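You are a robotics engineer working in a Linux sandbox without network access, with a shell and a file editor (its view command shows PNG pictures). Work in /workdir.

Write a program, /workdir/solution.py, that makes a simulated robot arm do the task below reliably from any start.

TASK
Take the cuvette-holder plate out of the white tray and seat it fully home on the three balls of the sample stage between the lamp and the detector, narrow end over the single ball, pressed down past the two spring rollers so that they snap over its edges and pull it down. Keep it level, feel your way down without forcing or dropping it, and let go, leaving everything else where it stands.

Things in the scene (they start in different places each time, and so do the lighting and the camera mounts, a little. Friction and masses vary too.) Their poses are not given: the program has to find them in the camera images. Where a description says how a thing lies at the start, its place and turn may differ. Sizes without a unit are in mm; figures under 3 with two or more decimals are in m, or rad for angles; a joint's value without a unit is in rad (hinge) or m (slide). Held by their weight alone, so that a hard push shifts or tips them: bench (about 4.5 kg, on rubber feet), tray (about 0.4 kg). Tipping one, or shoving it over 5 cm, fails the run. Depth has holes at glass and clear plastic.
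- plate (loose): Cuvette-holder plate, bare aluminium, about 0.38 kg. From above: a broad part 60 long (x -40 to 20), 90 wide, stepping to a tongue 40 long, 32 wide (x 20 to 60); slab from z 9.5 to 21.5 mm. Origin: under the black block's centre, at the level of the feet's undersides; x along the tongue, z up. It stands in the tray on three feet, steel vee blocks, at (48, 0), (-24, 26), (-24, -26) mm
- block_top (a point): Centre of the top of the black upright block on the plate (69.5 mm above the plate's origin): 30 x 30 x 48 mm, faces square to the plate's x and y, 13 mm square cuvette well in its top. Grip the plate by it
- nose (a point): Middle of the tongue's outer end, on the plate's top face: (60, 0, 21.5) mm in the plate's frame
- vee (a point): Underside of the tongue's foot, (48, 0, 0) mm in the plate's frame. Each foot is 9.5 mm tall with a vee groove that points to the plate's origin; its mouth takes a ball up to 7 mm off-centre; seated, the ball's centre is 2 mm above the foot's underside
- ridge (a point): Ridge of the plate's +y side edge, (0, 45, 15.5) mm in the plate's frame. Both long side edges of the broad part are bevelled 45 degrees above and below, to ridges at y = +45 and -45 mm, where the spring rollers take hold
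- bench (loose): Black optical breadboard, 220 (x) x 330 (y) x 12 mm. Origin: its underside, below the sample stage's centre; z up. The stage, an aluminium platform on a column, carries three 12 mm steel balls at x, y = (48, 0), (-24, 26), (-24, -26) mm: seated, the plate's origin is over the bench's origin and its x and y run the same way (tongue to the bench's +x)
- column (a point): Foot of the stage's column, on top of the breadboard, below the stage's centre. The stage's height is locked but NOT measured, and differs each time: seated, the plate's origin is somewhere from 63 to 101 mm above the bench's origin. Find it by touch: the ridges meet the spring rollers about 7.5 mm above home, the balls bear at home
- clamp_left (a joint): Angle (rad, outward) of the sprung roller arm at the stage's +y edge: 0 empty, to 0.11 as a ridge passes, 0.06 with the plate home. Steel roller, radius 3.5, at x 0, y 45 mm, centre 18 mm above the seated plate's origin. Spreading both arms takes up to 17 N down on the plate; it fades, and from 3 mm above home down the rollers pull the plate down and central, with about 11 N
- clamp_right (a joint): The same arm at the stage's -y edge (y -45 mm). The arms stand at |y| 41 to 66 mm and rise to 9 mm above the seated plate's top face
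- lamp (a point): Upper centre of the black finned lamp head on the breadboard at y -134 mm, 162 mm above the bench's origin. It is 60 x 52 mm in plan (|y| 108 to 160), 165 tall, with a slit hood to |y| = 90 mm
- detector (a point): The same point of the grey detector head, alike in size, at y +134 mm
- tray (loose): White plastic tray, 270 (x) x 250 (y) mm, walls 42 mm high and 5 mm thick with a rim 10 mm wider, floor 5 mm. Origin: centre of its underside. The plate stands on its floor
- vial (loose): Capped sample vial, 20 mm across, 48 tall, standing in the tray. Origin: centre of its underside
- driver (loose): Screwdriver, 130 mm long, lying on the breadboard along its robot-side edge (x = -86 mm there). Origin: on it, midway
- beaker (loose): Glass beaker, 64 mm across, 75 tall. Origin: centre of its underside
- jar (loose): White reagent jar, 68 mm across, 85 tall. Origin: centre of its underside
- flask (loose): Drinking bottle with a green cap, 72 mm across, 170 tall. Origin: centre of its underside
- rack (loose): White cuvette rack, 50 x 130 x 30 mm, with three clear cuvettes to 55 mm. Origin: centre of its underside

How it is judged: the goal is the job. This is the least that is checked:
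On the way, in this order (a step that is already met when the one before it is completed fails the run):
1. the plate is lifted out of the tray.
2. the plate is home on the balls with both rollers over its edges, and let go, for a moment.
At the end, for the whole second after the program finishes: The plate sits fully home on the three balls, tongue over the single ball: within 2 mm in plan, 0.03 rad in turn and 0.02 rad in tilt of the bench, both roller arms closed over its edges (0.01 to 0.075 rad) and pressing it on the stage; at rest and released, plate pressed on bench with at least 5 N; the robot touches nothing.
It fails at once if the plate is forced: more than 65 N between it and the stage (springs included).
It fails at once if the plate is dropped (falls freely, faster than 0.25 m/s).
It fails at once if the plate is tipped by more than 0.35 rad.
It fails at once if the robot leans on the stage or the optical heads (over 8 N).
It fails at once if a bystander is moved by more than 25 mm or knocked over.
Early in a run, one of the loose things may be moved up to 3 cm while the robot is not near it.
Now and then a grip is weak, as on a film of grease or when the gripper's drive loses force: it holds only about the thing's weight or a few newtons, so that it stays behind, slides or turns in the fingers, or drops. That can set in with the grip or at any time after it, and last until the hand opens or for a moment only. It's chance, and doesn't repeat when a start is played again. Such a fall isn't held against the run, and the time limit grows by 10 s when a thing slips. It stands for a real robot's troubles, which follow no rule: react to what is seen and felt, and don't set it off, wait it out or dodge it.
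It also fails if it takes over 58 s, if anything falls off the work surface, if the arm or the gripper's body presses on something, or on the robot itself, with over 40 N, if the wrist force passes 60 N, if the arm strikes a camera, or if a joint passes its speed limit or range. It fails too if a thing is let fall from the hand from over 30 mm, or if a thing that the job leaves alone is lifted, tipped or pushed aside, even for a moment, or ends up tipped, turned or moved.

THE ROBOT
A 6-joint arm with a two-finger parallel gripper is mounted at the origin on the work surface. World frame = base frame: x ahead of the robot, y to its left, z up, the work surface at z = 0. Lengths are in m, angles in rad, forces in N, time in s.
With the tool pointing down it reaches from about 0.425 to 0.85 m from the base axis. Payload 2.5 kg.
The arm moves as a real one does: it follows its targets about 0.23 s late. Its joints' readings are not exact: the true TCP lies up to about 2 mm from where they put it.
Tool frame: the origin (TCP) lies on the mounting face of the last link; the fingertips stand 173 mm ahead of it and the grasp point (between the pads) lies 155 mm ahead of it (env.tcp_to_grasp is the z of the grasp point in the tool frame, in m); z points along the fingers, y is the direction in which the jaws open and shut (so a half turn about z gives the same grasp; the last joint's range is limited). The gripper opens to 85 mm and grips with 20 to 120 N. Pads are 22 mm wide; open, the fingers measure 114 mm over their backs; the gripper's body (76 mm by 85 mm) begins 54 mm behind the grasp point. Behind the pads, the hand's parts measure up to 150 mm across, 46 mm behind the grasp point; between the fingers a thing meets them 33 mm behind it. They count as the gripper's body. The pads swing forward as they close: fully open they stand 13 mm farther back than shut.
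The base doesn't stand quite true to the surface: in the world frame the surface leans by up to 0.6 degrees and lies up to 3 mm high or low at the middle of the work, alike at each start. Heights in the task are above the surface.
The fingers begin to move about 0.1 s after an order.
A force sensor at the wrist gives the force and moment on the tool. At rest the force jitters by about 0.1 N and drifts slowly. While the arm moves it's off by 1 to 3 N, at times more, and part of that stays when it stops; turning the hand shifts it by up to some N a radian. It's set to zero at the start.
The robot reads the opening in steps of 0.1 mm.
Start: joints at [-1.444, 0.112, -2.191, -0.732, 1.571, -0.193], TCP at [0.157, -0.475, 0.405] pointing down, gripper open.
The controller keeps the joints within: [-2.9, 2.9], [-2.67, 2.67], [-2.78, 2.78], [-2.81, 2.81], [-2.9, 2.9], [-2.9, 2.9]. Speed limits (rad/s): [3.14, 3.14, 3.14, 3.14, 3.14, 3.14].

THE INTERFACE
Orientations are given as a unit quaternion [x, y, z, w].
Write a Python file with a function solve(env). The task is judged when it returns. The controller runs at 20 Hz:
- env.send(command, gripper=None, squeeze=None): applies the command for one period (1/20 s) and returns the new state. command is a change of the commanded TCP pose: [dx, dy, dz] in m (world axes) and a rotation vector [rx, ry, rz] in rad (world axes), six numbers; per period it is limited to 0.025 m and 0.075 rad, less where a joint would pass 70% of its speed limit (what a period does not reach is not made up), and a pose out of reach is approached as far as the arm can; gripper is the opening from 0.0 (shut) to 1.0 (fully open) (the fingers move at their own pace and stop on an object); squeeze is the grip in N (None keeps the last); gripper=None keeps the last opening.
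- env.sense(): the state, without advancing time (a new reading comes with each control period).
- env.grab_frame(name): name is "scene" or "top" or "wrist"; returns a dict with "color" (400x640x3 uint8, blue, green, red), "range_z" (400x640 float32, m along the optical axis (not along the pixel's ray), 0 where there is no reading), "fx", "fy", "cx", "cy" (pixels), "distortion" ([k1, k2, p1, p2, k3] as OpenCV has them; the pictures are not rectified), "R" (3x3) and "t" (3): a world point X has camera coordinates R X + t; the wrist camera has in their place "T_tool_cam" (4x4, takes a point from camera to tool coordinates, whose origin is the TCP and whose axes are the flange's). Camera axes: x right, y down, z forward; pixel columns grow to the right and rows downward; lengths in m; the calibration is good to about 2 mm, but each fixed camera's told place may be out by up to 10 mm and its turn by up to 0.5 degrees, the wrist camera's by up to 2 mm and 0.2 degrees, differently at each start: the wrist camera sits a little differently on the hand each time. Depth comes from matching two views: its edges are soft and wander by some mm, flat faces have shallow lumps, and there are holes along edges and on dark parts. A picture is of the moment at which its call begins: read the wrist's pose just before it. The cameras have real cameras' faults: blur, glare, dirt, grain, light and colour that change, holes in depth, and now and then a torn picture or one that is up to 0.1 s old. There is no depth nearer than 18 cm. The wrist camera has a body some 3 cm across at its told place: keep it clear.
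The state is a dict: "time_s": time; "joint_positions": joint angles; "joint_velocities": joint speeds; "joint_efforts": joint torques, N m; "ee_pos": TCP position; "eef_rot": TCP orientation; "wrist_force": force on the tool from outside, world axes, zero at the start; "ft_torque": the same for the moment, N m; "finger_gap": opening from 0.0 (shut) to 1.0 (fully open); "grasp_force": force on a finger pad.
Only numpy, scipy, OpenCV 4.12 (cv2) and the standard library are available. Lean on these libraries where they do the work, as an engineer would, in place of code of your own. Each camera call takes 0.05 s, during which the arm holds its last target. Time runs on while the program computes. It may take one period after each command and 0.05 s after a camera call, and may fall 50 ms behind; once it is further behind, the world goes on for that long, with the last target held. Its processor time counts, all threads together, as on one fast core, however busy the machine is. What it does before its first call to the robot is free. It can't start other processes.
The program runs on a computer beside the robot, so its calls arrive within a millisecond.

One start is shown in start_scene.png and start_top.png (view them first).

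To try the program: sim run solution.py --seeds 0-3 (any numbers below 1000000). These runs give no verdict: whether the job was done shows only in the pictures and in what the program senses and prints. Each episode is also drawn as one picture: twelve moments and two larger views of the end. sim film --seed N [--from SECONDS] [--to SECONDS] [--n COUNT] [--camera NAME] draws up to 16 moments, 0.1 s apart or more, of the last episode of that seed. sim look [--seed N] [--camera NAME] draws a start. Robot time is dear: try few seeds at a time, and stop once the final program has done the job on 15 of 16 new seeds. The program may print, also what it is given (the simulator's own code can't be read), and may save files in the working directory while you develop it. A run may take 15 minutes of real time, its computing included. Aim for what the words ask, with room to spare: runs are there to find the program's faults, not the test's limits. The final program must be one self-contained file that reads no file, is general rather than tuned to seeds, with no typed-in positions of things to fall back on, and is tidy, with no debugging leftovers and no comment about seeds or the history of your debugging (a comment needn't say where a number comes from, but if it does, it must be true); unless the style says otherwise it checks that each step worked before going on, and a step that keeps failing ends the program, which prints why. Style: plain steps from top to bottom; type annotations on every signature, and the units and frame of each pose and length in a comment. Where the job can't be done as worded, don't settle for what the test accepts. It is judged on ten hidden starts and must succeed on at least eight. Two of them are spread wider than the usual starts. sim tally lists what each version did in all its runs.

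View /workdir/start_scene.png

View /workdir/start_top.png

```bash
cd /workdir; ls -la; sim --help; sim run --help; sim film --help; sim look --help; nproc; python3 -c "import numpy, scipy, cv2; print(numpy.__version__, scipy.__version__, cv2.__version__)"; python3 -c "import matplotlib"
```

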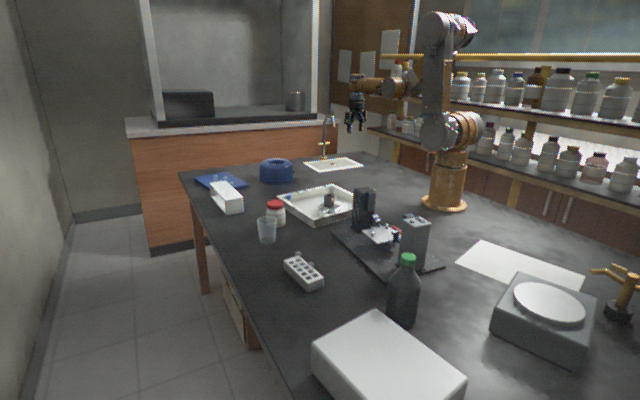

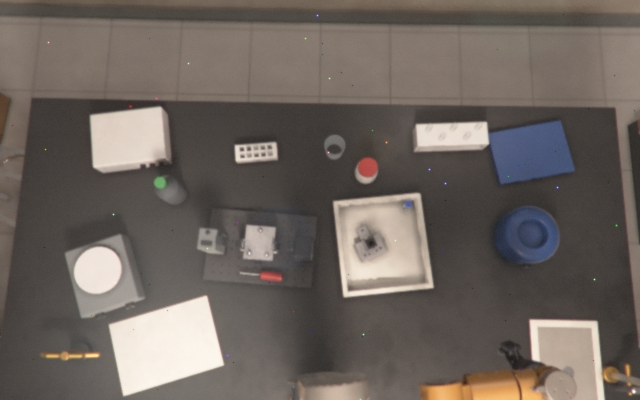

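```text
total 676
drwxr-xr-x  3 agent agent   4096 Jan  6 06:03 .
drwxr-xr-x 23 root  root    4096 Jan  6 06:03 ..
drwxr-xr-x  2 agent agent   4096 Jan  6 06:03 pics
-rw-r--r--  1 agent agent 383394 Jan  1  1970 start_scene.png
-rw-r--r--  1 agent agent 291787 Jan  1  1970 start_top.png
usage: sim [-h] {run,look,film,tally} ...

positional arguments:
  {run,look,film,tally}

options:
  -h, --help            show this help message and exit
usage: sim run [-h] [--seeds SEEDS] [--film] program

positional arguments:
  program

options:
  -h, --help     show this help message and exit
  --seeds SEEDS
  --film
usage: sim film [-h] [--seed SEED] [--from START] [--to STOP] [--n N]
                [--camera CAMERA]

options:
  -h, --help       show this help message and exit
  --seed SEED
  --from START
  --to STOP
  --n N
  --camera CAMERA
usage: sim look [-h] [--seed SEED] [--camera CAMERA]

options:
  -h, --help       show this help message and exit
  --seed SEED
  --camera CAMERA
4
2.3.5 1.16.1 4.12.0
Traceback (most recent call last):
  File "<string>", line 1, in <module>
    import matplotlib
ModuleNotFoundError: No module named 'matplotlib'
```

```bash
cd /workdir; for s in 1 2 3 4 5 6; do sim look --seed $s --camera top; done; sim look --seed 1 --camera wrist; ls pics; sim tally
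```

```text
picture: /workdir/pics/look_1.png
picture: /workdir/pics/look_2.png
picture: /workdir/pics/look_3.png
picture: /workdir/pics/look_4.png
picture: /workdir/pics/look_5.png
picture: /workdir/pics/look_6.png
picture: /workdir/pics/look_7.png
look_1.png
look_2.png
look_3.png
look_4.png
look_5.png
look_6.png
look_7.png
no runs yet
```

```bash
cd /workdir; python3 -c "
import cv2,numpy as np
im=[cv2.imread(f'pics/look_{i}.png') for i in range(1,8)]
print([i.shape for i in im])
im=[cv2.resize(i,(640,400)) for i in im]
im.append(im[0]*0)
cv2.imwrite('m.png',np.vstack([np.hstack(im[i:i+2]) for i in (0,2,4,6)]))"
```

View /workdir/m.png

```text
[(400, 640, 3), (400, 640, 3), (400, 640, 3), (400, 640, 3), (400, 640, 3), (400, 640, 3), (400, 640, 3)]
```

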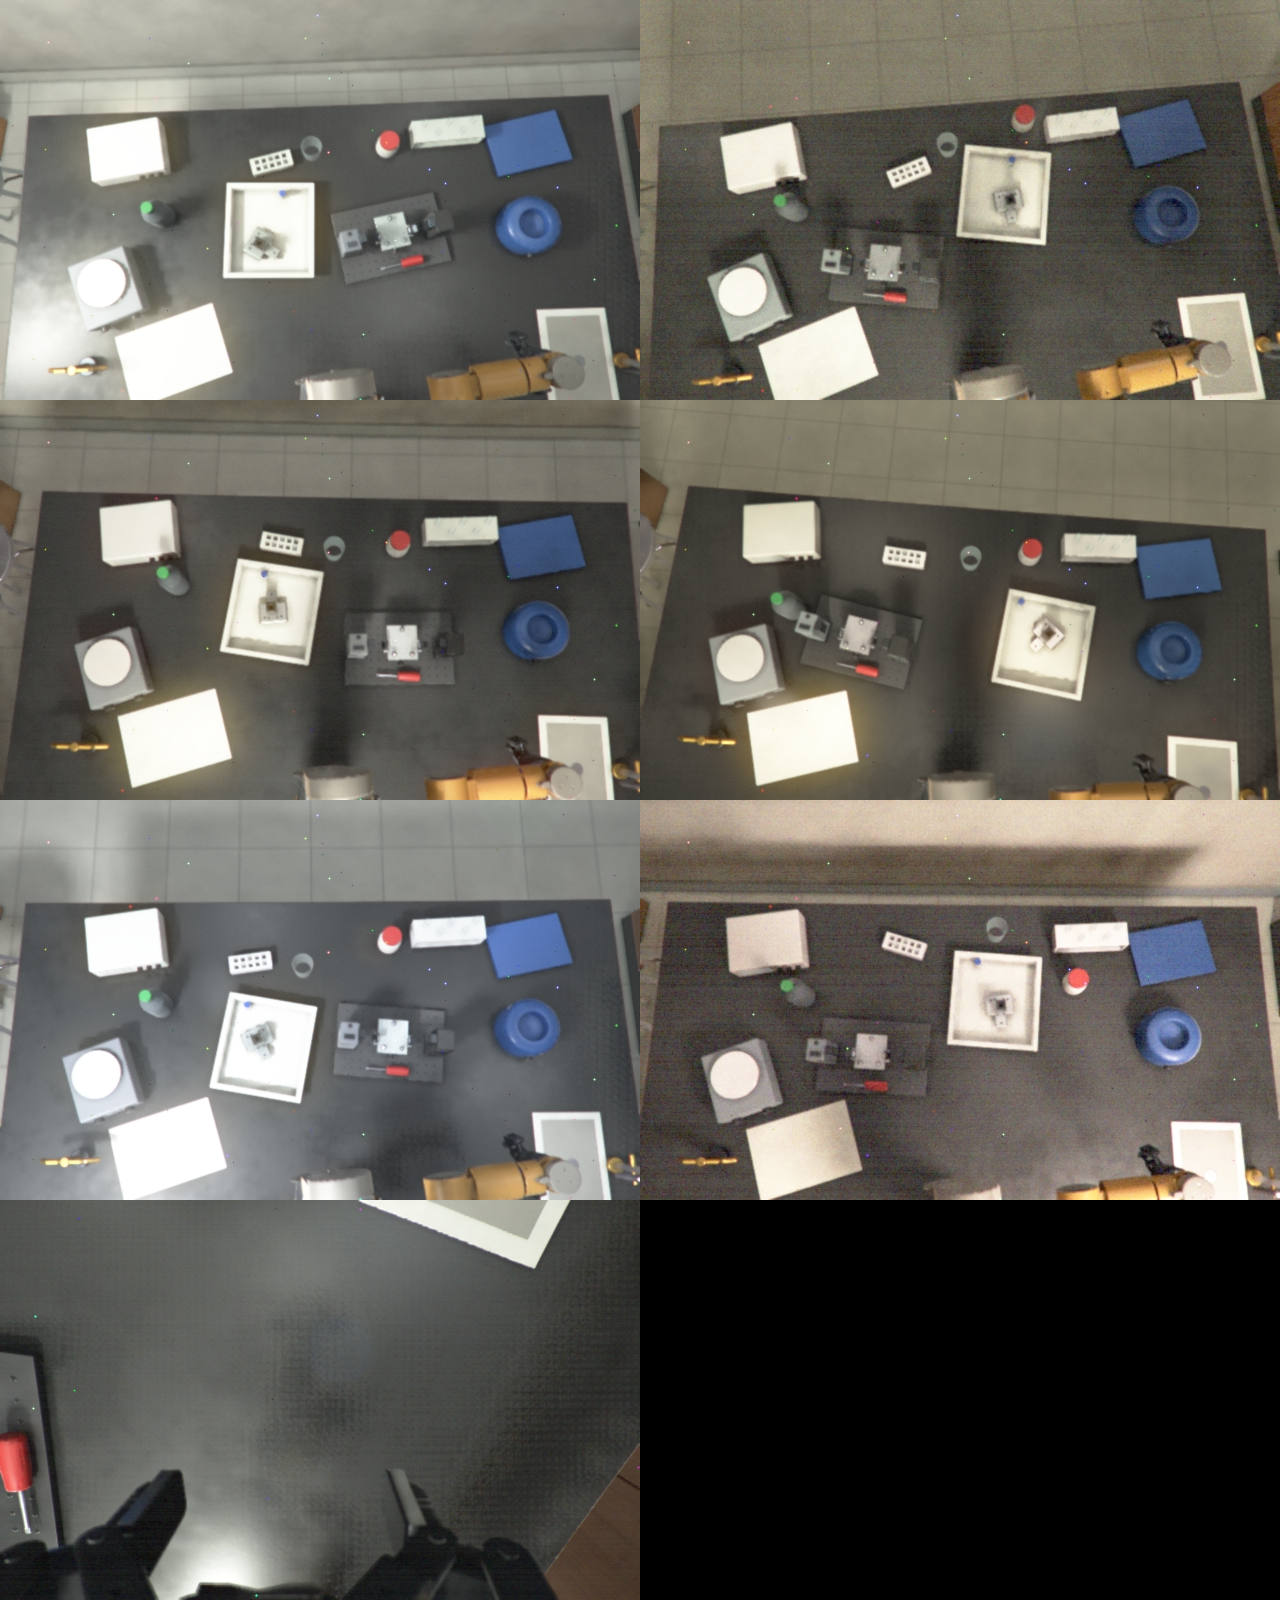

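```bash
cd /workdir; mkdir -p d; cat > p0.py <<'E'
import numpy as np, pickle, time
def solve(env):
    s=env.sense(); print(s, env.tcp_to_grasp, [a for a in dir(env) if not a.startswith('_')])
    out={'s':s}
    for n in ('top','scene','wrist'):
        f=env.grab_frame(n); out[n]=f
        print(n,{k:v for k,v in f.items() if k not in('color','range_z')})
    pickle.dump(out,open('d/first_%d.pkl'%(time.time()*1000%1e9),'wb'))
E
sim run p0.py --seeds 0-3; ls d
```

```text
seed 0: ran (1.45 s)
  peaks (forces smoothed over 0.04 s; joint_speed as a share of its limit): {'wrist_N': 0.3, 'joint_speed': 0.0}
  printed:
    {'time_s': 0.0, 'joint_positions': array([-1.44447538,  0.11646799, -2.19823968, -0.72718651,  1.57080742,
           -0.19250397]), 'joint_velocities': array([ 0.00095849, -0.00452026,  0.00543688, -0.0055496 , -0.00114233,
            0.00032778]), 'joint_efforts': array([-1.28003684e-01, -2.55767772e+01,  1.99080844e+01, -5.77089172e+00,
           -9.96749824e-03,  9.97032702e-03]), 'ee_pos': array([ 0.15650595, -0.47305744,  0.39799249]), 'eef_rot': array([ 0.81035763, -0.58587591, -0.00571013, -0.00610924]), 'wrist_force': array([0., 0., 0.]), 'ft_torque': array([-6.49132155e-05, -9.13349680e-04,  5.52494720e-04]), 'grasp_force': 0.0, 'finger_gap': 0.9995316159250586} 0.1547 ['MotionError', 'grab_frame', 'send', 'sense', 'tcp_to_grasp']
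    top {'fx': 510.33333333333337, 'fy': 510.33333333333337, 'cx': 319.5, 'cy': 197.38888888888889, 'distortion': array([0.0297, 0.    , 0.    , 0.    , 0.    ]), 'R': array([[-0.02492253, -0.99963915, -0.01002162],
           [-0.97960681,  0.02641991, -0.19917953],
           [ 0.19937242,  0.00485319, -0.97991177]]), 't': array([0.01854573, 0.6258696 , 1.46878365])}
    scene {'fx': 343.76666666666665, 'fy': 343.76666666666665, 'cx': 319.5, 'cy': 199.5, 'distortion': array([-0.,  0.,  0.,  0.,  0.]), 'R': array([[-0.87653915,  0.48113625,  0.0136757 ],
           [ 0.19140965,  0.37449974, -0.90725536],
           [-0.44163499, -0.79262718, -0.4203578 ]]), 't': array([ 0.51221338, -0.02039787,  1.4653656 ])}
    wrist {'fx': 350.73333333333335, 'fy': 350.83333333333337, 'cx': 319.5, 'cy': 199.5, 'distortion': array([-0.05738,  0.055  ,  0.     ,  0.     ,  0.     ]), 'T_tool_cam': array([[ 3.48548659e-04, -9.45999137e-01, -3.24168954e-01,
             8.38242888e-02],
           [ 9.99999736e-01,  1.22852888e-04,  7.16693681e-04,
             1.32901597e-02],
           [-6.38166511e-04, -3.24169118e-01,  9.45998930e-01,
             3.08785581e-02],
           [ 0.00000000e+00,  0.00000000e+00,  0.00000000e+00,
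             1.00000000e+00]])}
seed 1: ran (1.45 s)
  peaks (forces smoothed over 0.04 s; joint_speed as a share of its limit): {'wrist_N': 0.3, 'joint_speed': 0.0}
  printed:
    {'time_s': 0.0, 'joint_positions': array([-1.44447346,  0.11646975, -2.19824235, -0.72718842,  1.57080796,
           -0.19249889]), 'joint_velocities': array([-9.24276038e-05, -3.77943704e-03,  5.66101891e-03, -4.98035743e-03,
            1.78205312e-03,  1.65380314e-03]), 'joint_efforts': array([-1.22562894e-01, -2.56096776e+01,  1.99205022e+01, -5.76716571e+00,
            1.77575542e-02,  2.32987733e-02]), 'ee_pos': array([ 0.15650683, -0.47305669,  0.39799086]), 'eef_rot': array([ 0.8103567 , -0.58587719, -0.00571082, -0.00611033]), 'wrist_force': array([0., 0., 0.]), 'ft_torque': array([0.01058624, 0.00705709, 0.00398901]), 'grasp_force': 0.0, 'finger_gap': 0.9995316159250586} 0.1547 ['MotionError', 'grab_frame', 'send', 'sense', 'tcp_to_grasp']
    top {'fx': 510.33333333333337, 'fy': 510.33333333333337, 'cx': 319.5, 'cy': 197.38888888888889, 'distortion': array([0.0297, 0.    , 0.    , 0.    , 0.    ]), 'R': array([[-0.03662364, -0.99916087, -0.01833761],
           [-0.97813429,  0.03960005, -0.20416938],
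           [ 0.20472423,  0.01045922, -0.97876381]]), 't': array([0.04640864, 0.61374731, 1.488158  ])}
    scene {'fx': 343.76666666666665, 'fy': 343.76666666666665, 'cx': 319.5, 'cy': 199.5, 'distortion': array([-0.,  0.,  0.,  0.,  0.]), 'R': array([[-0.87006118,  0.49285923,  0.00912801],
           [ 0.19158243,  0.35515264, -0.914966  ],
           [-0.45419127, -0.79432763, -0.4034277 ]]), 't': array([ 0.51261056, -0.02859343,  1.43892229])}
    wrist {'fx': 350.73333333333335, 'fy': 350.83333333333337, 'cx': 319.5, 'cy': 199.5, 'distortion': array([-0.05738,  0.055  ,  0.     ,  0.     ,  0.     ]), 'T_tool_cam': array([[ 3.48548659e-04, -9.45999137e-01, -3.24168954e-01,
             8.38244846e-02],
           [ 9.99999736e-01,  1.22852888e-04,  7.16693681e-04,
             1.32900634e-02],
           [-6.38166511e-04, -3.24169118e-01,  9.45998930e-01,
             3.08762285e-02],
           [ 0.00000000e+00,  0.00000000e+00,  0.00000000e+00,
             1.00000000e+00]])}
seed 2: ran (1.45 s)
  peaks (forces smoothed over 0.04 s; joint_speed as a share of its limit): {'wrist_N': 0.3, 'joint_speed': 0.0}
  printed:
    {'time_s': 0.0, 'joint_positions': array([-1.44447087,  0.11646982, -2.19824112, -0.72718669,  1.57080587,
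           -0.19249735]), 'joint_velocities': array([-0.00028194, -0.00472827,  0.00792517, -0.00436879,  0.00104568,
           -0.00078967]), 'joint_efforts': array([-1.27913551e-01, -2.56317937e+01,  1.99071039e+01, -5.77139189e+00,
           -7.69089950e-03, -1.81385185e-02]), 'ee_pos': array([ 0.15650796, -0.47305653,  0.39799099]), 'eef_rot': array([ 0.810357  , -0.58587675, -0.00571178, -0.00610981]), 'wrist_force': array([0., 0., 0.]), 'ft_torque': array([-0.00016251,  0.00153795,  0.00115976]), 'grasp_force': 0.0, 'finger_gap': 0.9995316159250586} 0.1547 ['MotionError', 'grab_frame', 'send', 'sense', 'tcp_to_grasp']
    top {'fx': 510.33333333333337, 'fy': 510.33333333333337, 'cx': 319.5, 'cy': 197.38888888888889, 'distortion': array([0.0297, 0.    , 0.    , 0.    , 0.    ]), 'R': array([[-0.08568475, -0.99630267, -0.00625365],
           [-0.97521535,  0.08515301, -0.20421555],
           [ 0.20399302, -0.01139951, -0.97890597]]), 't': array([0.0576126 , 0.62815884, 1.49713278])}
    scene {'fx': 343.76666666666665, 'fy': 343.76666666666665, 'cx': 319.5, 'cy': 199.5, 'distortion': array([-0.,  0.,  0.,  0.,  0.]), 'R': array([[-0.87311529,  0.4870931 , -0.02024852],
           [ 0.21517678,  0.34776979, -0.91255418],
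           [-0.43745702, -0.80112202, -0.40845425]]), 't': array([ 0.53252324, -0.0436498 ,  1.4701892 ])}
    wrist {'fx': 350.73333333333335, 'fy': 350.83333333333337, 'cx': 319.5, 'cy': 199.5, 'distortion': array([-0.05738,  0.055  ,  0.     ,  0.     ,  0.     ]), 'T_tool_cam': array([[ 3.48548659e-04, -9.45999137e-01, -3.24168954e-01,
             8.38218770e-02],
           [ 9.99999736e-01,  1.22852888e-04,  7.16693681e-04,
             1.32890538e-02],
           [-6.38166511e-04, -3.24169118e-01,  9.45998930e-01,
             3.08737601e-02],
           [ 0.00000000e+00,  0.00000000e+00,  0.00000000e+00,
             1.00000000e+00]])}
seed 3: ran (1.45 s)
  peaks (forces smoothed over 0.04 s; joint_speed as a share of its limit): {'wrist_N': 0.3, 'joint_speed': 0.0}
  printed:
    {'time_s': 0.0, 'joint_positions': array([-1.44447273,  0.11646947, -2.19824304, -0.72718691,  1.57081054,
           -0.1924999 ]), 'joint_velocities': array([-0.00053222, -0.00328802,  0.00712507, -0.00406627, -0.00017538,
           -0.00043279]), 'joint_efforts': array([-1.48912785e-01, -2.56689508e+01,  1.99014515e+01, -5.74324373e+00,
            4.14865522e-03, -3.66357110e-03]), 'ee_pos': array([ 0.15650729, -0.47305626,  0.39799035]), 'eef_rot': array([ 0.81035719, -0.58587649, -0.00571053, -0.00611191]), 'wrist_force': array([0., 0., 0.]), 'ft_torque': array([-0.00833396,  0.00130533,  0.00635319]), 'grasp_force': 0.0, 'finger_gap': 0.9995316159250586} 0.1547 ['MotionError', 'grab_frame', 'send', 'sense', 'tcp_to_grasp']
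    top {'fx': 510.33333333333337, 'fy': 510.33333333333337, 'cx': 319.5, 'cy': 197.38888888888889, 'distortion': array([0.0297, 0.    , 0.    , 0.    , 0.    ]), 'R': array([[ 0.02322318, -0.99969547, -0.00834543],
           [-0.98355603, -0.02135116, -0.17933672],
           [ 0.17910392,  0.01237296, -0.98375236]]), 't': array([0.01096234, 0.60598944, 1.50766685])}
    scene {'fx': 343.76666666666665, 'fy': 343.76666666666665, 'cx': 319.5, 'cy': 199.5, 'distortion': array([-0.,  0.,  0.,  0.,  0.]), 'R': array([[-0.87403261,  0.48582671, -0.00627655],
           [ 0.20440014,  0.35594777, -0.91187815],
           [-0.44078064, -0.79829418, -0.41041301]]), 't': array([ 0.53548585, -0.03202317,  1.46112157])}
    wrist {'fx': 350.73333333333335, 'fy': 350.83333333333337, 'cx': 319.5, 'cy': 199.5, 'distortion': array([-0.05738,  0.055  ,  0.     ,  0.     ,  0.     ]), 'T_tool_cam': array([[ 3.48548659e-04, -9.45999137e-01, -3.24168954e-01,
             8.38234525e-02],
           [ 9.99999736e-01,  1.22852888e-04,  7.16693681e-04,
             1.32897801e-02],
           [-6.38166511e-04, -3.24169118e-01,  9.45998930e-01,
             3.08769949e-02],
           [ 0.00000000e+00,  0.00000000e+00,  0.00000000e+00,
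             1.00000000e+00]])}
4 run
first_215494319.pkl
first_215494321.pkl
first_215495384.pkl
first_215497322.pkl
```

```bash
cd /workdir; cat > v.py <<'E'
import numpy as np, cv2, pickle, glob
def cloud(f,R,t):
    K=np.array([[f['fx'],0,f['cx']],[0,f['fy'],f['cy']],[0,0,1]])
    u,v=np.meshgrid(np.arange(640.),np.arange(400.))
    n=cv2.undistortPoints(np.stack([u,v],-1).reshape(-1,1,2),K,f['distortion']).reshape(400,640,2)
    z=f['range_z']; P=np.dstack([n*z[...,None],z])
    return (P-t)@R
if __name__=='__main__':
  rows=[]
  for p in sorted(glob.glob('d/first*')):
    f=pickle.load(open(p,'rb'))['top']; W=cloud(f,f['R'],f['t'])
    h=cv2.applyColorMap(np.clip((W[...,2]+.02)/.2*255,0,255).astype('u1'),cv2.COLORMAP_TURBO); h[f['range_z']==0]=0
    rows.append(cv2.resize(np.hstack([f['color'][120:320,150:490],h[120:320,150:490]]),None,fx=2,fy=2,interpolation=cv2.INTER_NEAREST))
  cv2.imwrite('m.png',np.vstack(rows))
E
python3 v.py
```

View /workdir/m.png

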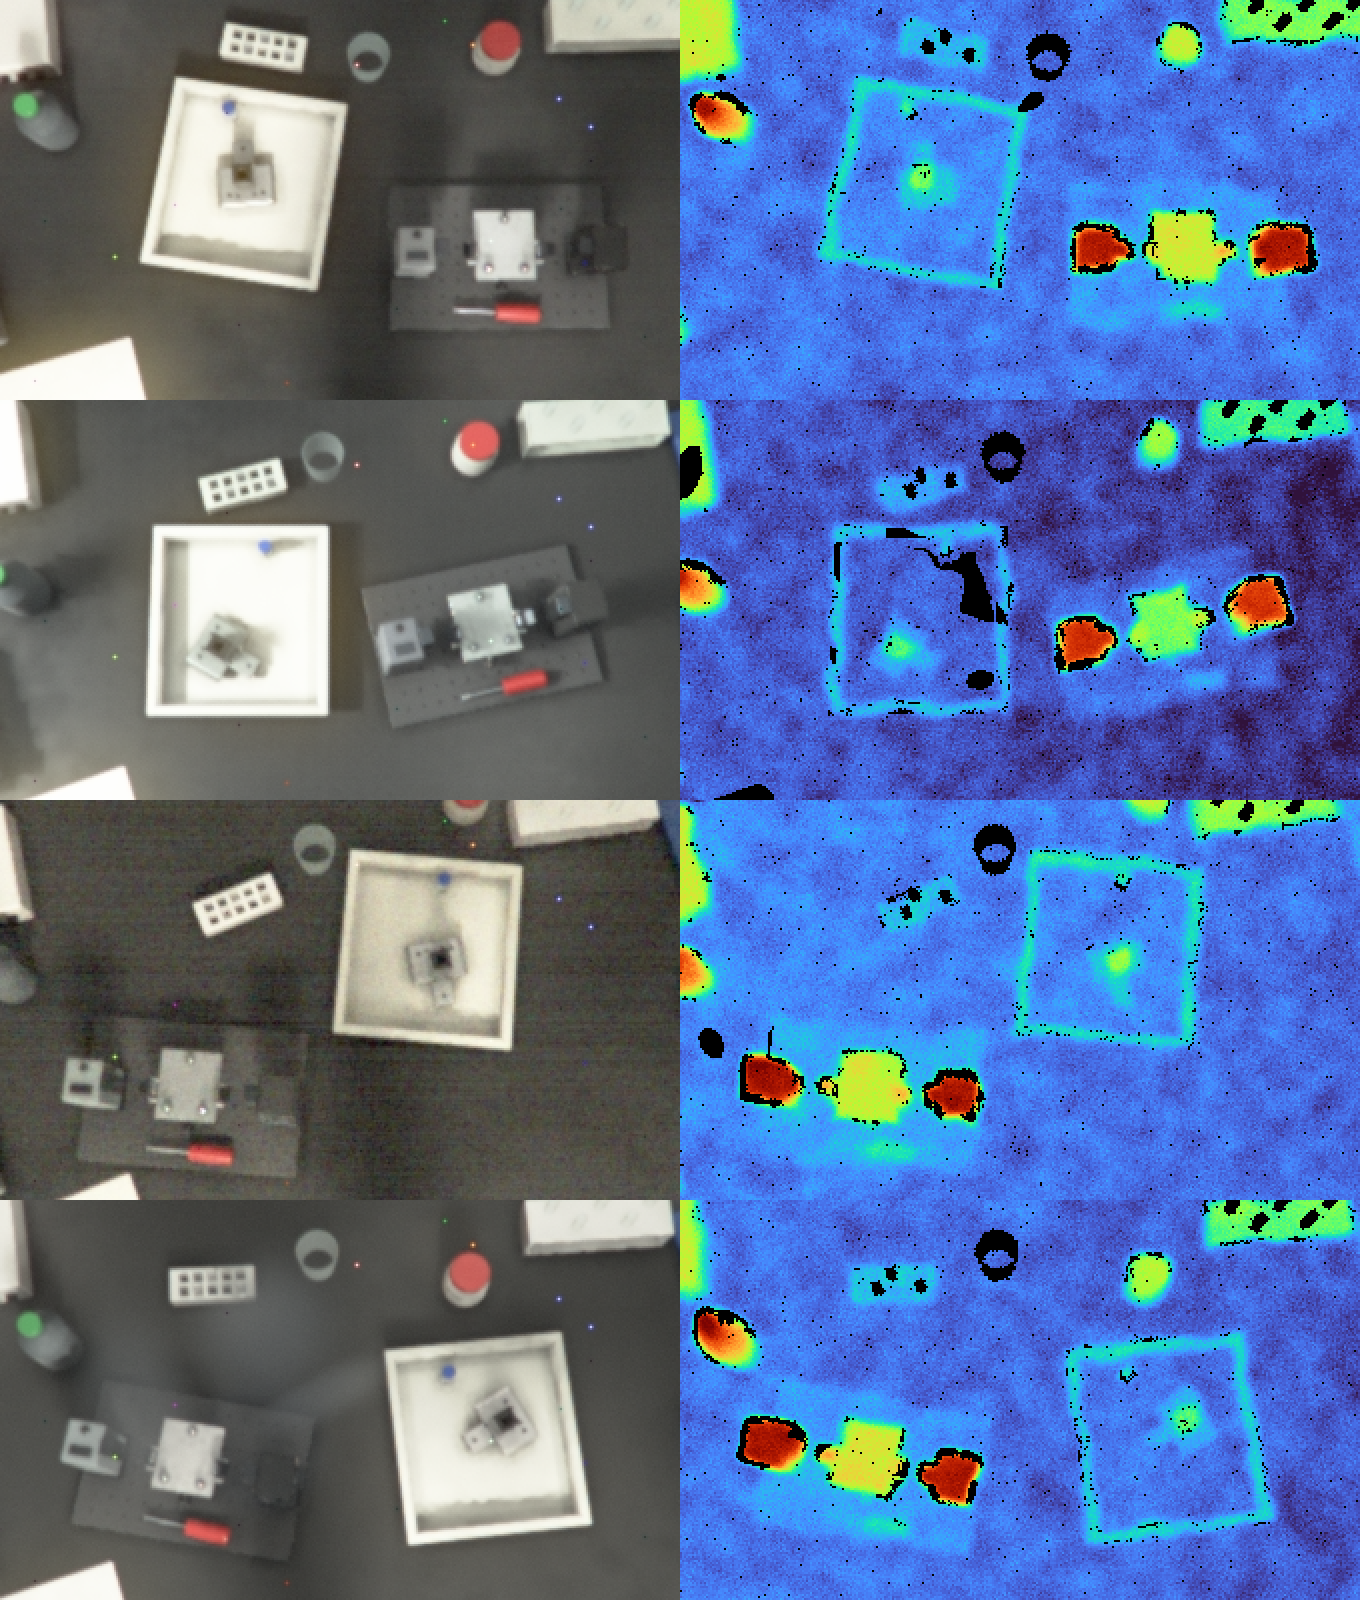

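```bash
cd /workdir; cat > lib0.py <<'E'
import numpy as np, cv2, pickle, time
from scipy.spatial.transform import Rotation as Rot
from scipy import ndimage
def cloud(f,R,t):
    K=np.array([[f['fx'],0,f['cx']],[0,f['fy'],f['cy']],[0,0,1]])
    u,v=np.meshgrid(np.arange(640.),np.arange(400.))
    n=cv2.undistortPoints(np.stack([u,v],-1).reshape(-1,1,2),K,f['distortion']).reshape(400,640,2)
    z=f['range_z']; P=np.dstack([n*z[...,None],z])
    return ((P-t)@R)[z>0]
CELL=.005; X0,Y0=.2,-.65; NX,NY=160,260
def hmap(f):
    P=cloud(f,f['R'],f['t'])
    P=P[(P[:,0]>X0)&(P[:,0]<X0+NX*CELL)&(P[:,1]>Y0)&(P[:,1]<Y0+NY*CELL)&(abs(P[:,2])<.25)]
    A=np.c_[P[:,:2],np.ones(len(P))]; k=abs(P[:,2])<.03
    for tol in(.012,.008,.006):
        c=np.linalg.lstsq(A[k],P[k,2],rcond=None)[0]; k=abs(P[:,2]-A@c)<tol
    h=P[:,2]-A@c
    i=((P[:,0]-X0)/CELL).astype(int)*NY+((P[:,1]-Y0)/CELL).astype(int)
    H=np.full(NX*NY,-1.,'f4'); np.maximum.at(H,i,h); H=H.reshape(NX,NY)
    idx=ndimage.distance_transform_edt(H<-.5,return_distances=False,return_indices=True)
    return cv2.medianBlur(H[tuple(idx)],3),c
def match(H,shape,half,yaws):
    g=np.arange(-half,half+1)*CELL; X,Y=np.meshgrid(g,g,indexing='ij'); best=(-2,)
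    Hp=cv2.copyMakeBorder(H,half,half,half,half,cv2.BORDER_CONSTANT,value=0)
    for a in yaws:
        T=shape(np.cos(a)*X+np.sin(a)*Y,-np.sin(a)*X+np.cos(a)*Y).astype('f4')
        r=cv2.matchTemplate(Hp,T,cv2.TM_CCORR)/np.maximum(T,0).sum()
        _,m,_,(j,i)=cv2.minMaxLoc(r)
        if m>best[0]: best=(m,X0+(i+.5)*CELL,Y0+(j+.5)*CELL,a)
    return best
def bench_shape(x,y):
    x,y=abs(x),abs(y)
    return ((x<.03)&(abs(y-.134)<.026))*1.-((x<.055)&(abs(y-.12)<.065)&~((x<.04)&(abs(y-.125)<.045)))*.5-((x<.05)&(y<.05))*.3
def tray_shape(x,y):
    d=np.maximum(abs(x)-.135,abs(y)-.125)
    return (abs(d-.002)<.008)*1.-((abs(d+.025)<.008)|(abs(d-.027)<.008))*.5
def coarse(f):
    H,c=hmap(f)
    b=match(((H>.135)&(H<.2)).astype('f4'),bench_shape,40,np.arange(-1.5,1.6,.06))
    t=match(((H>.022)&(H<.06)).astype('f4'),tray_shape,44,np.arange(-1.57,1.57,.07))
    X,Y=np.meshgrid(X0+(np.arange(NX)+.5)*CELL-t[1],Y0+(np.arange(NY)+.5)*CELL-t[2],indexing='ij'); a=t[3]
    ins=(abs(np.cos(a)*X+np.sin(a)*Y)<.105)&(abs(-np.sin(a)*X+np.cos(a)*Y)<.095)
    S=cv2.GaussianBlur(H*ins,(0,0),3); _,m,_,(j,i)=cv2.minMaxLoc(S)
    return b,t,(m,X0+(i+.5)*CELL,Y0+(j+.5)*CELL),c
def down(yaw): return Rot.from_euler('z',yaw)*Rot.from_euler('x',np.pi)
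LOG=[]
def send(env,c,**k):
    s=env.send(c,**k); LOG.append((np.array(c),s)); return s
def move(env,p,R,v=.3,w=1.2,settle=8,**k):
    s=env.sense(); d=np.array(p)-s['ee_pos']; r=(R*Rot.from_quat(s['eef_rot']).inv()).as_rotvec()
    n=int(max(np.linalg.norm(d)/v,np.linalg.norm(r)/w,.15)*1.57*20)+1
    u=np.diff(.5-.5*np.cos(np.linspace(0,np.pi,n+1)))
    for a in u: send(env,np.r_[d,r]*a,**k)
    for _ in range(settle): s=send(env,np.zeros(6))
    print('t %.2f err'%s['time_s'],np.round((s['ee_pos']-p)*1e3,2),np.round((Rot.from_quat(s['eef_rot'])*R.inv()).as_rotvec()*1e3,1),np.round(s['joint_positions'],2),np.round(s['wrist_force'],2))
def snap(env):
    s=env.sense(); f=env.grab_frame('wrist'); f['s']=s; return f
E
cat > t.py <<'E'
from lib0 import *
import glob
for p in sorted(glob.glob('d/first*')):
    t=time.time(); r=coarse(pickle.load(open(p,'rb'))['top']); print([np.round(x,3) for x in r],time.time()-t)
E
python3 t.py
cat lib0.py > p1.py; cat >> p1.py <<'E'
def solve(env):
    top=env.grab_frame('top'); b,t,p,c=coarse(top); out={'top':top,'b':b,'p':p,'plate':[],'stage':[]}
    print(b,t,p,c)
    e=lambda a:np.array([np.cos(a),np.sin(a),0])
    for z in (.42,.36):
        move(env,np.array([b[1],b[2],z]),down(b[3])); move(env,np.array([b[1],b[2],z]),down(b[3])); out['stage'].append(snap(env))
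    move(env,np.array([b[1],b[2],.38])-.06*e(b[3]),down(b[3]));out['stage'].append(snap(env))
    move(env,np.array([b[1],b[2],.4]),down(b[3]+1.57));out['stage'].append(snap(env))
    move(env,np.array([p[1],p[2],.4]),down(0))
    for z in (.34,.28):
        move(env,np.array([p[1],p[2],z]),down(0));move(env,np.array([p[1],p[2],z]),down(0)); out['plate'].append(snap(env))
    out['log']=LOG
    pickle.dump(out,open('d/look_%d.pkl'%(b[1]*1000+b[2]*1e6+1e6),'wb'))
E
sim run p1.py --seeds 0-2
```

```text
[array([ 0.852,  0.462, -0.223,  0.   ]), array([ 0.85 ,  0.568,  0.167, -0.17 ]), array([0.047, 0.568, 0.172]), array([-0.   ,  0.002,  0.008])] 0.24656438827514648
[array([ 0.948,  0.498, -0.192,  0.18 ]), array([ 0.834,  0.532,  0.182, -0.03 ]), array([0.048, 0.483, 0.208]), array([ 0.001,  0.013, -0.004])] 0.19877290725708008
[array([ 0.828,  0.448,  0.247, -0.18 ]), array([ 0.913,  0.638, -0.138, -0.17 ]), array([ 0.05 ,  0.608, -0.147]), array([0.005, 0.01 , 0.008])] 0.2043013572692871
[array([ 0.916,  0.468,  0.233, -0.18 ]), array([ 0.888,  0.502, -0.213,  0.11 ]), array([ 0.046,  0.528, -0.242]), array([-0.001,  0.009,  0.007])] 0.1919422149658203
seed 0: ran (17.22 s, 0.07 s of it while the program computed)
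  peaks (forces smoothed over 0.04 s; joint_speed as a share of its limit): {'wrist_N': 1.61, 'joint_speed': 0.38}
  printed:
    (0.9059998989105225, 0.4675, 0.23250000000000004, np.float64(-0.17999999999999883)) (0.9025295972824097, 0.5025, -0.21750000000000003, np.float64(0.11000000000000143)) (0.046277184039354324, 0.5275000000000001, -0.2425) [-0.0013427   0.00853132  0.00658747]
    t 4.57 err [ 0.02 -2.26  6.78] [ -6.1 -15.8  -0.7] [ 0.27  0.12 -2.09 -0.66  1.56  0.45] [-1.9  -0.78 -0.12]
    t 5.22 err [0.45 0.46 0.76] [-0.3 -1.7  0.7] [ 0.28  0.14 -2.09 -0.66  1.57  0.46] [-2.09 -0.96  0.32]
    t 6.02 err [-0.09  0.43  1.21] [-0.1  2.   0.7] [ 0.28  0.27 -2.18 -0.88  1.57  0.46] [-2.02 -0.3  -0.01]
    t 6.67 err [-0.17 -0.34 -1.79] [ 0.6 -0.3 -0.7] [ 0.28  0.28 -2.19 -0.9   1.57  0.46] [-1.92 -0.57  0.03]
    t 7.47 err [ 2.16 -0.55 -0.67] [ 0.  -0.5 -0.4] [ 0.33  0.12 -2.3  -0.85  1.57  0.51] [-1.79 -0.82 -0.23]
    t 10.02 err [-1.9   0.53  0.43] [-0.3 -0.2 -2.3] [ 0.28  0.17 -2.13 -0.74  1.57 -1.11] [-2.24 -3.62  0.23]
    t 13.02 err [0.23 0.81 0.09] [-0.  -0.3  4.1] [-0.6   0.32 -1.93 -0.68  1.57 -0.6 ] [-1.75 -1.08  0.05]
    t 13.77 err [ 0.42 -1.06  2.28] [-0.1 -0.4 -2. ] [-0.6   0.45 -2.   -0.88  1.57 -0.6 ] [-1.99 -0.84  0.08]
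    t 14.42 err [-0.57 -0.4  -2.11] [ 0.3  0.1 -2.1] [-0.6   0.46 -2.01 -0.89  1.57 -0.6 ] [-2.18 -0.66  0.34]
    t 15.22 err [0.39 0.3  1.98] [-0.3 -0.3  1.6] [-0.6   0.6  -2.04 -1.07  1.57 -0.6 ] [-2.25 -1.04  0.12]
    t 15.87 err [-0.01  0.58 -1.95] [-0.1  0.5  1.6] [-0.6   0.61 -2.04 -1.08  1.57 -0.6 ] [-1.97 -0.67 -0.02]
seed 1: ran (15.28 s, 0.08 s of it while the program computed)
  peaks (forces smoothed over 0.04 s; joint_speed as a share of its limit): {'wrist_N': 1.55, 'joint_speed': 0.54}
  printed:
    (0.947999894618988, 0.4975, -0.1925, np.float64(0.1800000000000015)) (0.8260542154312134, 0.5325, 0.1825, np.float64(-0.029999999999998694)) (0.048147059977054596, 0.48250000000000004, 0.20750000000000002) [ 0.00060097  0.01349106 -0.00452705]
    t 2.88 err [-0.48 -2.36  6.72] [ -0.3 -16.8  -2.6] [-0.55  0.16 -2.05 -0.66  1.58 -0.73] [0.05 2.02 0.19]
    t 3.53 err [0.77 0.45 0.54] [ 0.1 -1.3  2.9] [-0.55  0.17 -2.06 -0.65  1.57 -0.73] [0.43 2.14 0.15]
    t 4.33 err [0.42 0.55 1.56] [0.3 1.3 1.1] [-0.55  0.3  -2.14 -0.87  1.57 -0.73] [0.27 2.02 0.22]
    t 4.98 err [-0.46 -0.43 -1.8 ] [-0.6 -0.2 -1.5] [-0.55  0.31 -2.15 -0.89  1.57 -0.73] [0.22 1.53 0.45]
    t 5.78 err [ 1.95  0.15 -0.65] [-0.6 -0.3 -0.3] [-0.63  0.14 -2.28 -0.85  1.57 -0.81] [0.58 1.61 0.06]
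    t 8.33 err [-1.67 -0.2   0.41] [ 0.4  0.3 -3.1] [-0.55  0.2  -2.1  -0.73  1.57 -2.3 ] [-1.33  2.24  0.23]
    t 11.08 err [ 0.12 -0.7   0.13] [0.2 0.2 5.2] [ 0.22  0.19 -2.12 -0.73  1.57  0.22] [0.45 1.85 0.45]
    t 11.83 err [0.6  0.79 2.12] [ 0.2  0.  -2.9] [ 0.22  0.34 -2.19 -0.96  1.57  0.23] [0.43 1.36 0.32]
    t 12.48 err [-0.65  0.42 -2.01] [-0.1  0.   0.3] [ 0.22  0.34 -2.2  -0.97  1.57  0.22] [0.36 1.56 0.63]
    t 13.28 err [ 0.41 -0.27  1.85] [-0.  -0.2 -0.4] [ 0.22  0.52 -2.23 -1.19  1.57  0.22] [0.88 2.05 0.37]
    t 13.93 err [-0.14 -0.39 -1.83] [-0.1  0.2 -0.3] [ 0.22  0.53 -2.24 -1.2   1.57  0.22] [ 0.62  1.99 -0.  ]
seed 2: ran (17.0 s, 0.1 s of it while the program computed)
  peaks (forces smoothed over 0.04 s; joint_speed as a share of its limit): {'wrist_N': 1.66, 'joint_speed': 0.38}
  printed:
    (0.8099998831748962, 0.4475, 0.24749999999999994, np.float64(-0.17999999999999883)) (0.9119402766227722, 0.6375, -0.13750000000000007, np.float64(-0.16999999999999882)) (0.049849651753902435, 0.6075, -0.14749999999999996) [0.00497684 0.00963402 0.00782658]
    t 4.65 err [ 0.03 -2.23  6.72] [ -6.1 -15.6  -0.7] [ 0.31  0.1  -2.13 -0.67  1.56  0.49] [0.38 0.22 0.33]
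    t 5.30 err [0.37 0.44 0.56] [-0.5 -0.9  0.7] [ 0.32  0.11 -2.13 -0.66  1.57  0.5 ] [-0.12  0.38  0.12]
    t 6.10 err [0.05 0.46 1.64] [0.3 0.5 0.7] [ 0.32  0.25 -2.22 -0.9   1.57  0.5 ] [0.11 0.61 0.03]
    t 6.75 err [-0.17 -0.34 -1.83] [ 0.5 -0.1 -0.7] [ 0.32  0.26 -2.22 -0.91  1.57  0.5 ] [-0.01  0.29  0.05]
    t 7.55 err [ 2.15 -0.53 -0.72] [-0.  -0.4 -0.3] [ 0.38  0.09 -2.33 -0.86  1.57  0.56] [-0.16  0.06  0.23]
    t 10.10 err [-1.91  0.49  0.45] [-0.3 -0.2 -2.3] [ 0.32  0.15 -2.17 -0.74  1.57 -1.07] [-0.7   0.44 -0.36]
    t 12.80 err [-0.05  0.9   0.05] [ 0.  -0.2  4.6] [-0.39  0.43 -1.77 -0.63  1.57 -0.4 ] [0.03 0.59 0.07]
    t 13.55 err [ 0.67 -1.02  2.43] [-0.1 -0.7 -2.5] [-0.39  0.54 -1.83 -0.8   1.57 -0.39] [-0.29  0.41  0.03]
    t 14.20 err [-0.44 -0.58 -2.2 ] [ 0.3  0.3 -1.8] [-0.39  0.54 -1.84 -0.81  1.57 -0.39] [ 0.17  0.3  -0.04]
    t 15.00 err [0.33 0.45 2.06] [-0.1 -0.6  1.2] [-0.39  0.67 -1.87 -0.97  1.57 -0.39] [-0.13  0.72  0.24]
    t 15.65 err [-0.09  0.61 -2.04] [-0.2  0.7  1.3] [-0.39  0.68 -1.87 -0.98  1.57 -0.39] [-0.02  0.74  0.5 ]
seed 0 drawn, picture: /workdir/pics/film_7_0.png
seed 1 drawn, picture: /workdir/pics/film_7_1.png
seed 2 drawn, picture: /workdir/pics/film_7_2.png
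3 run
```

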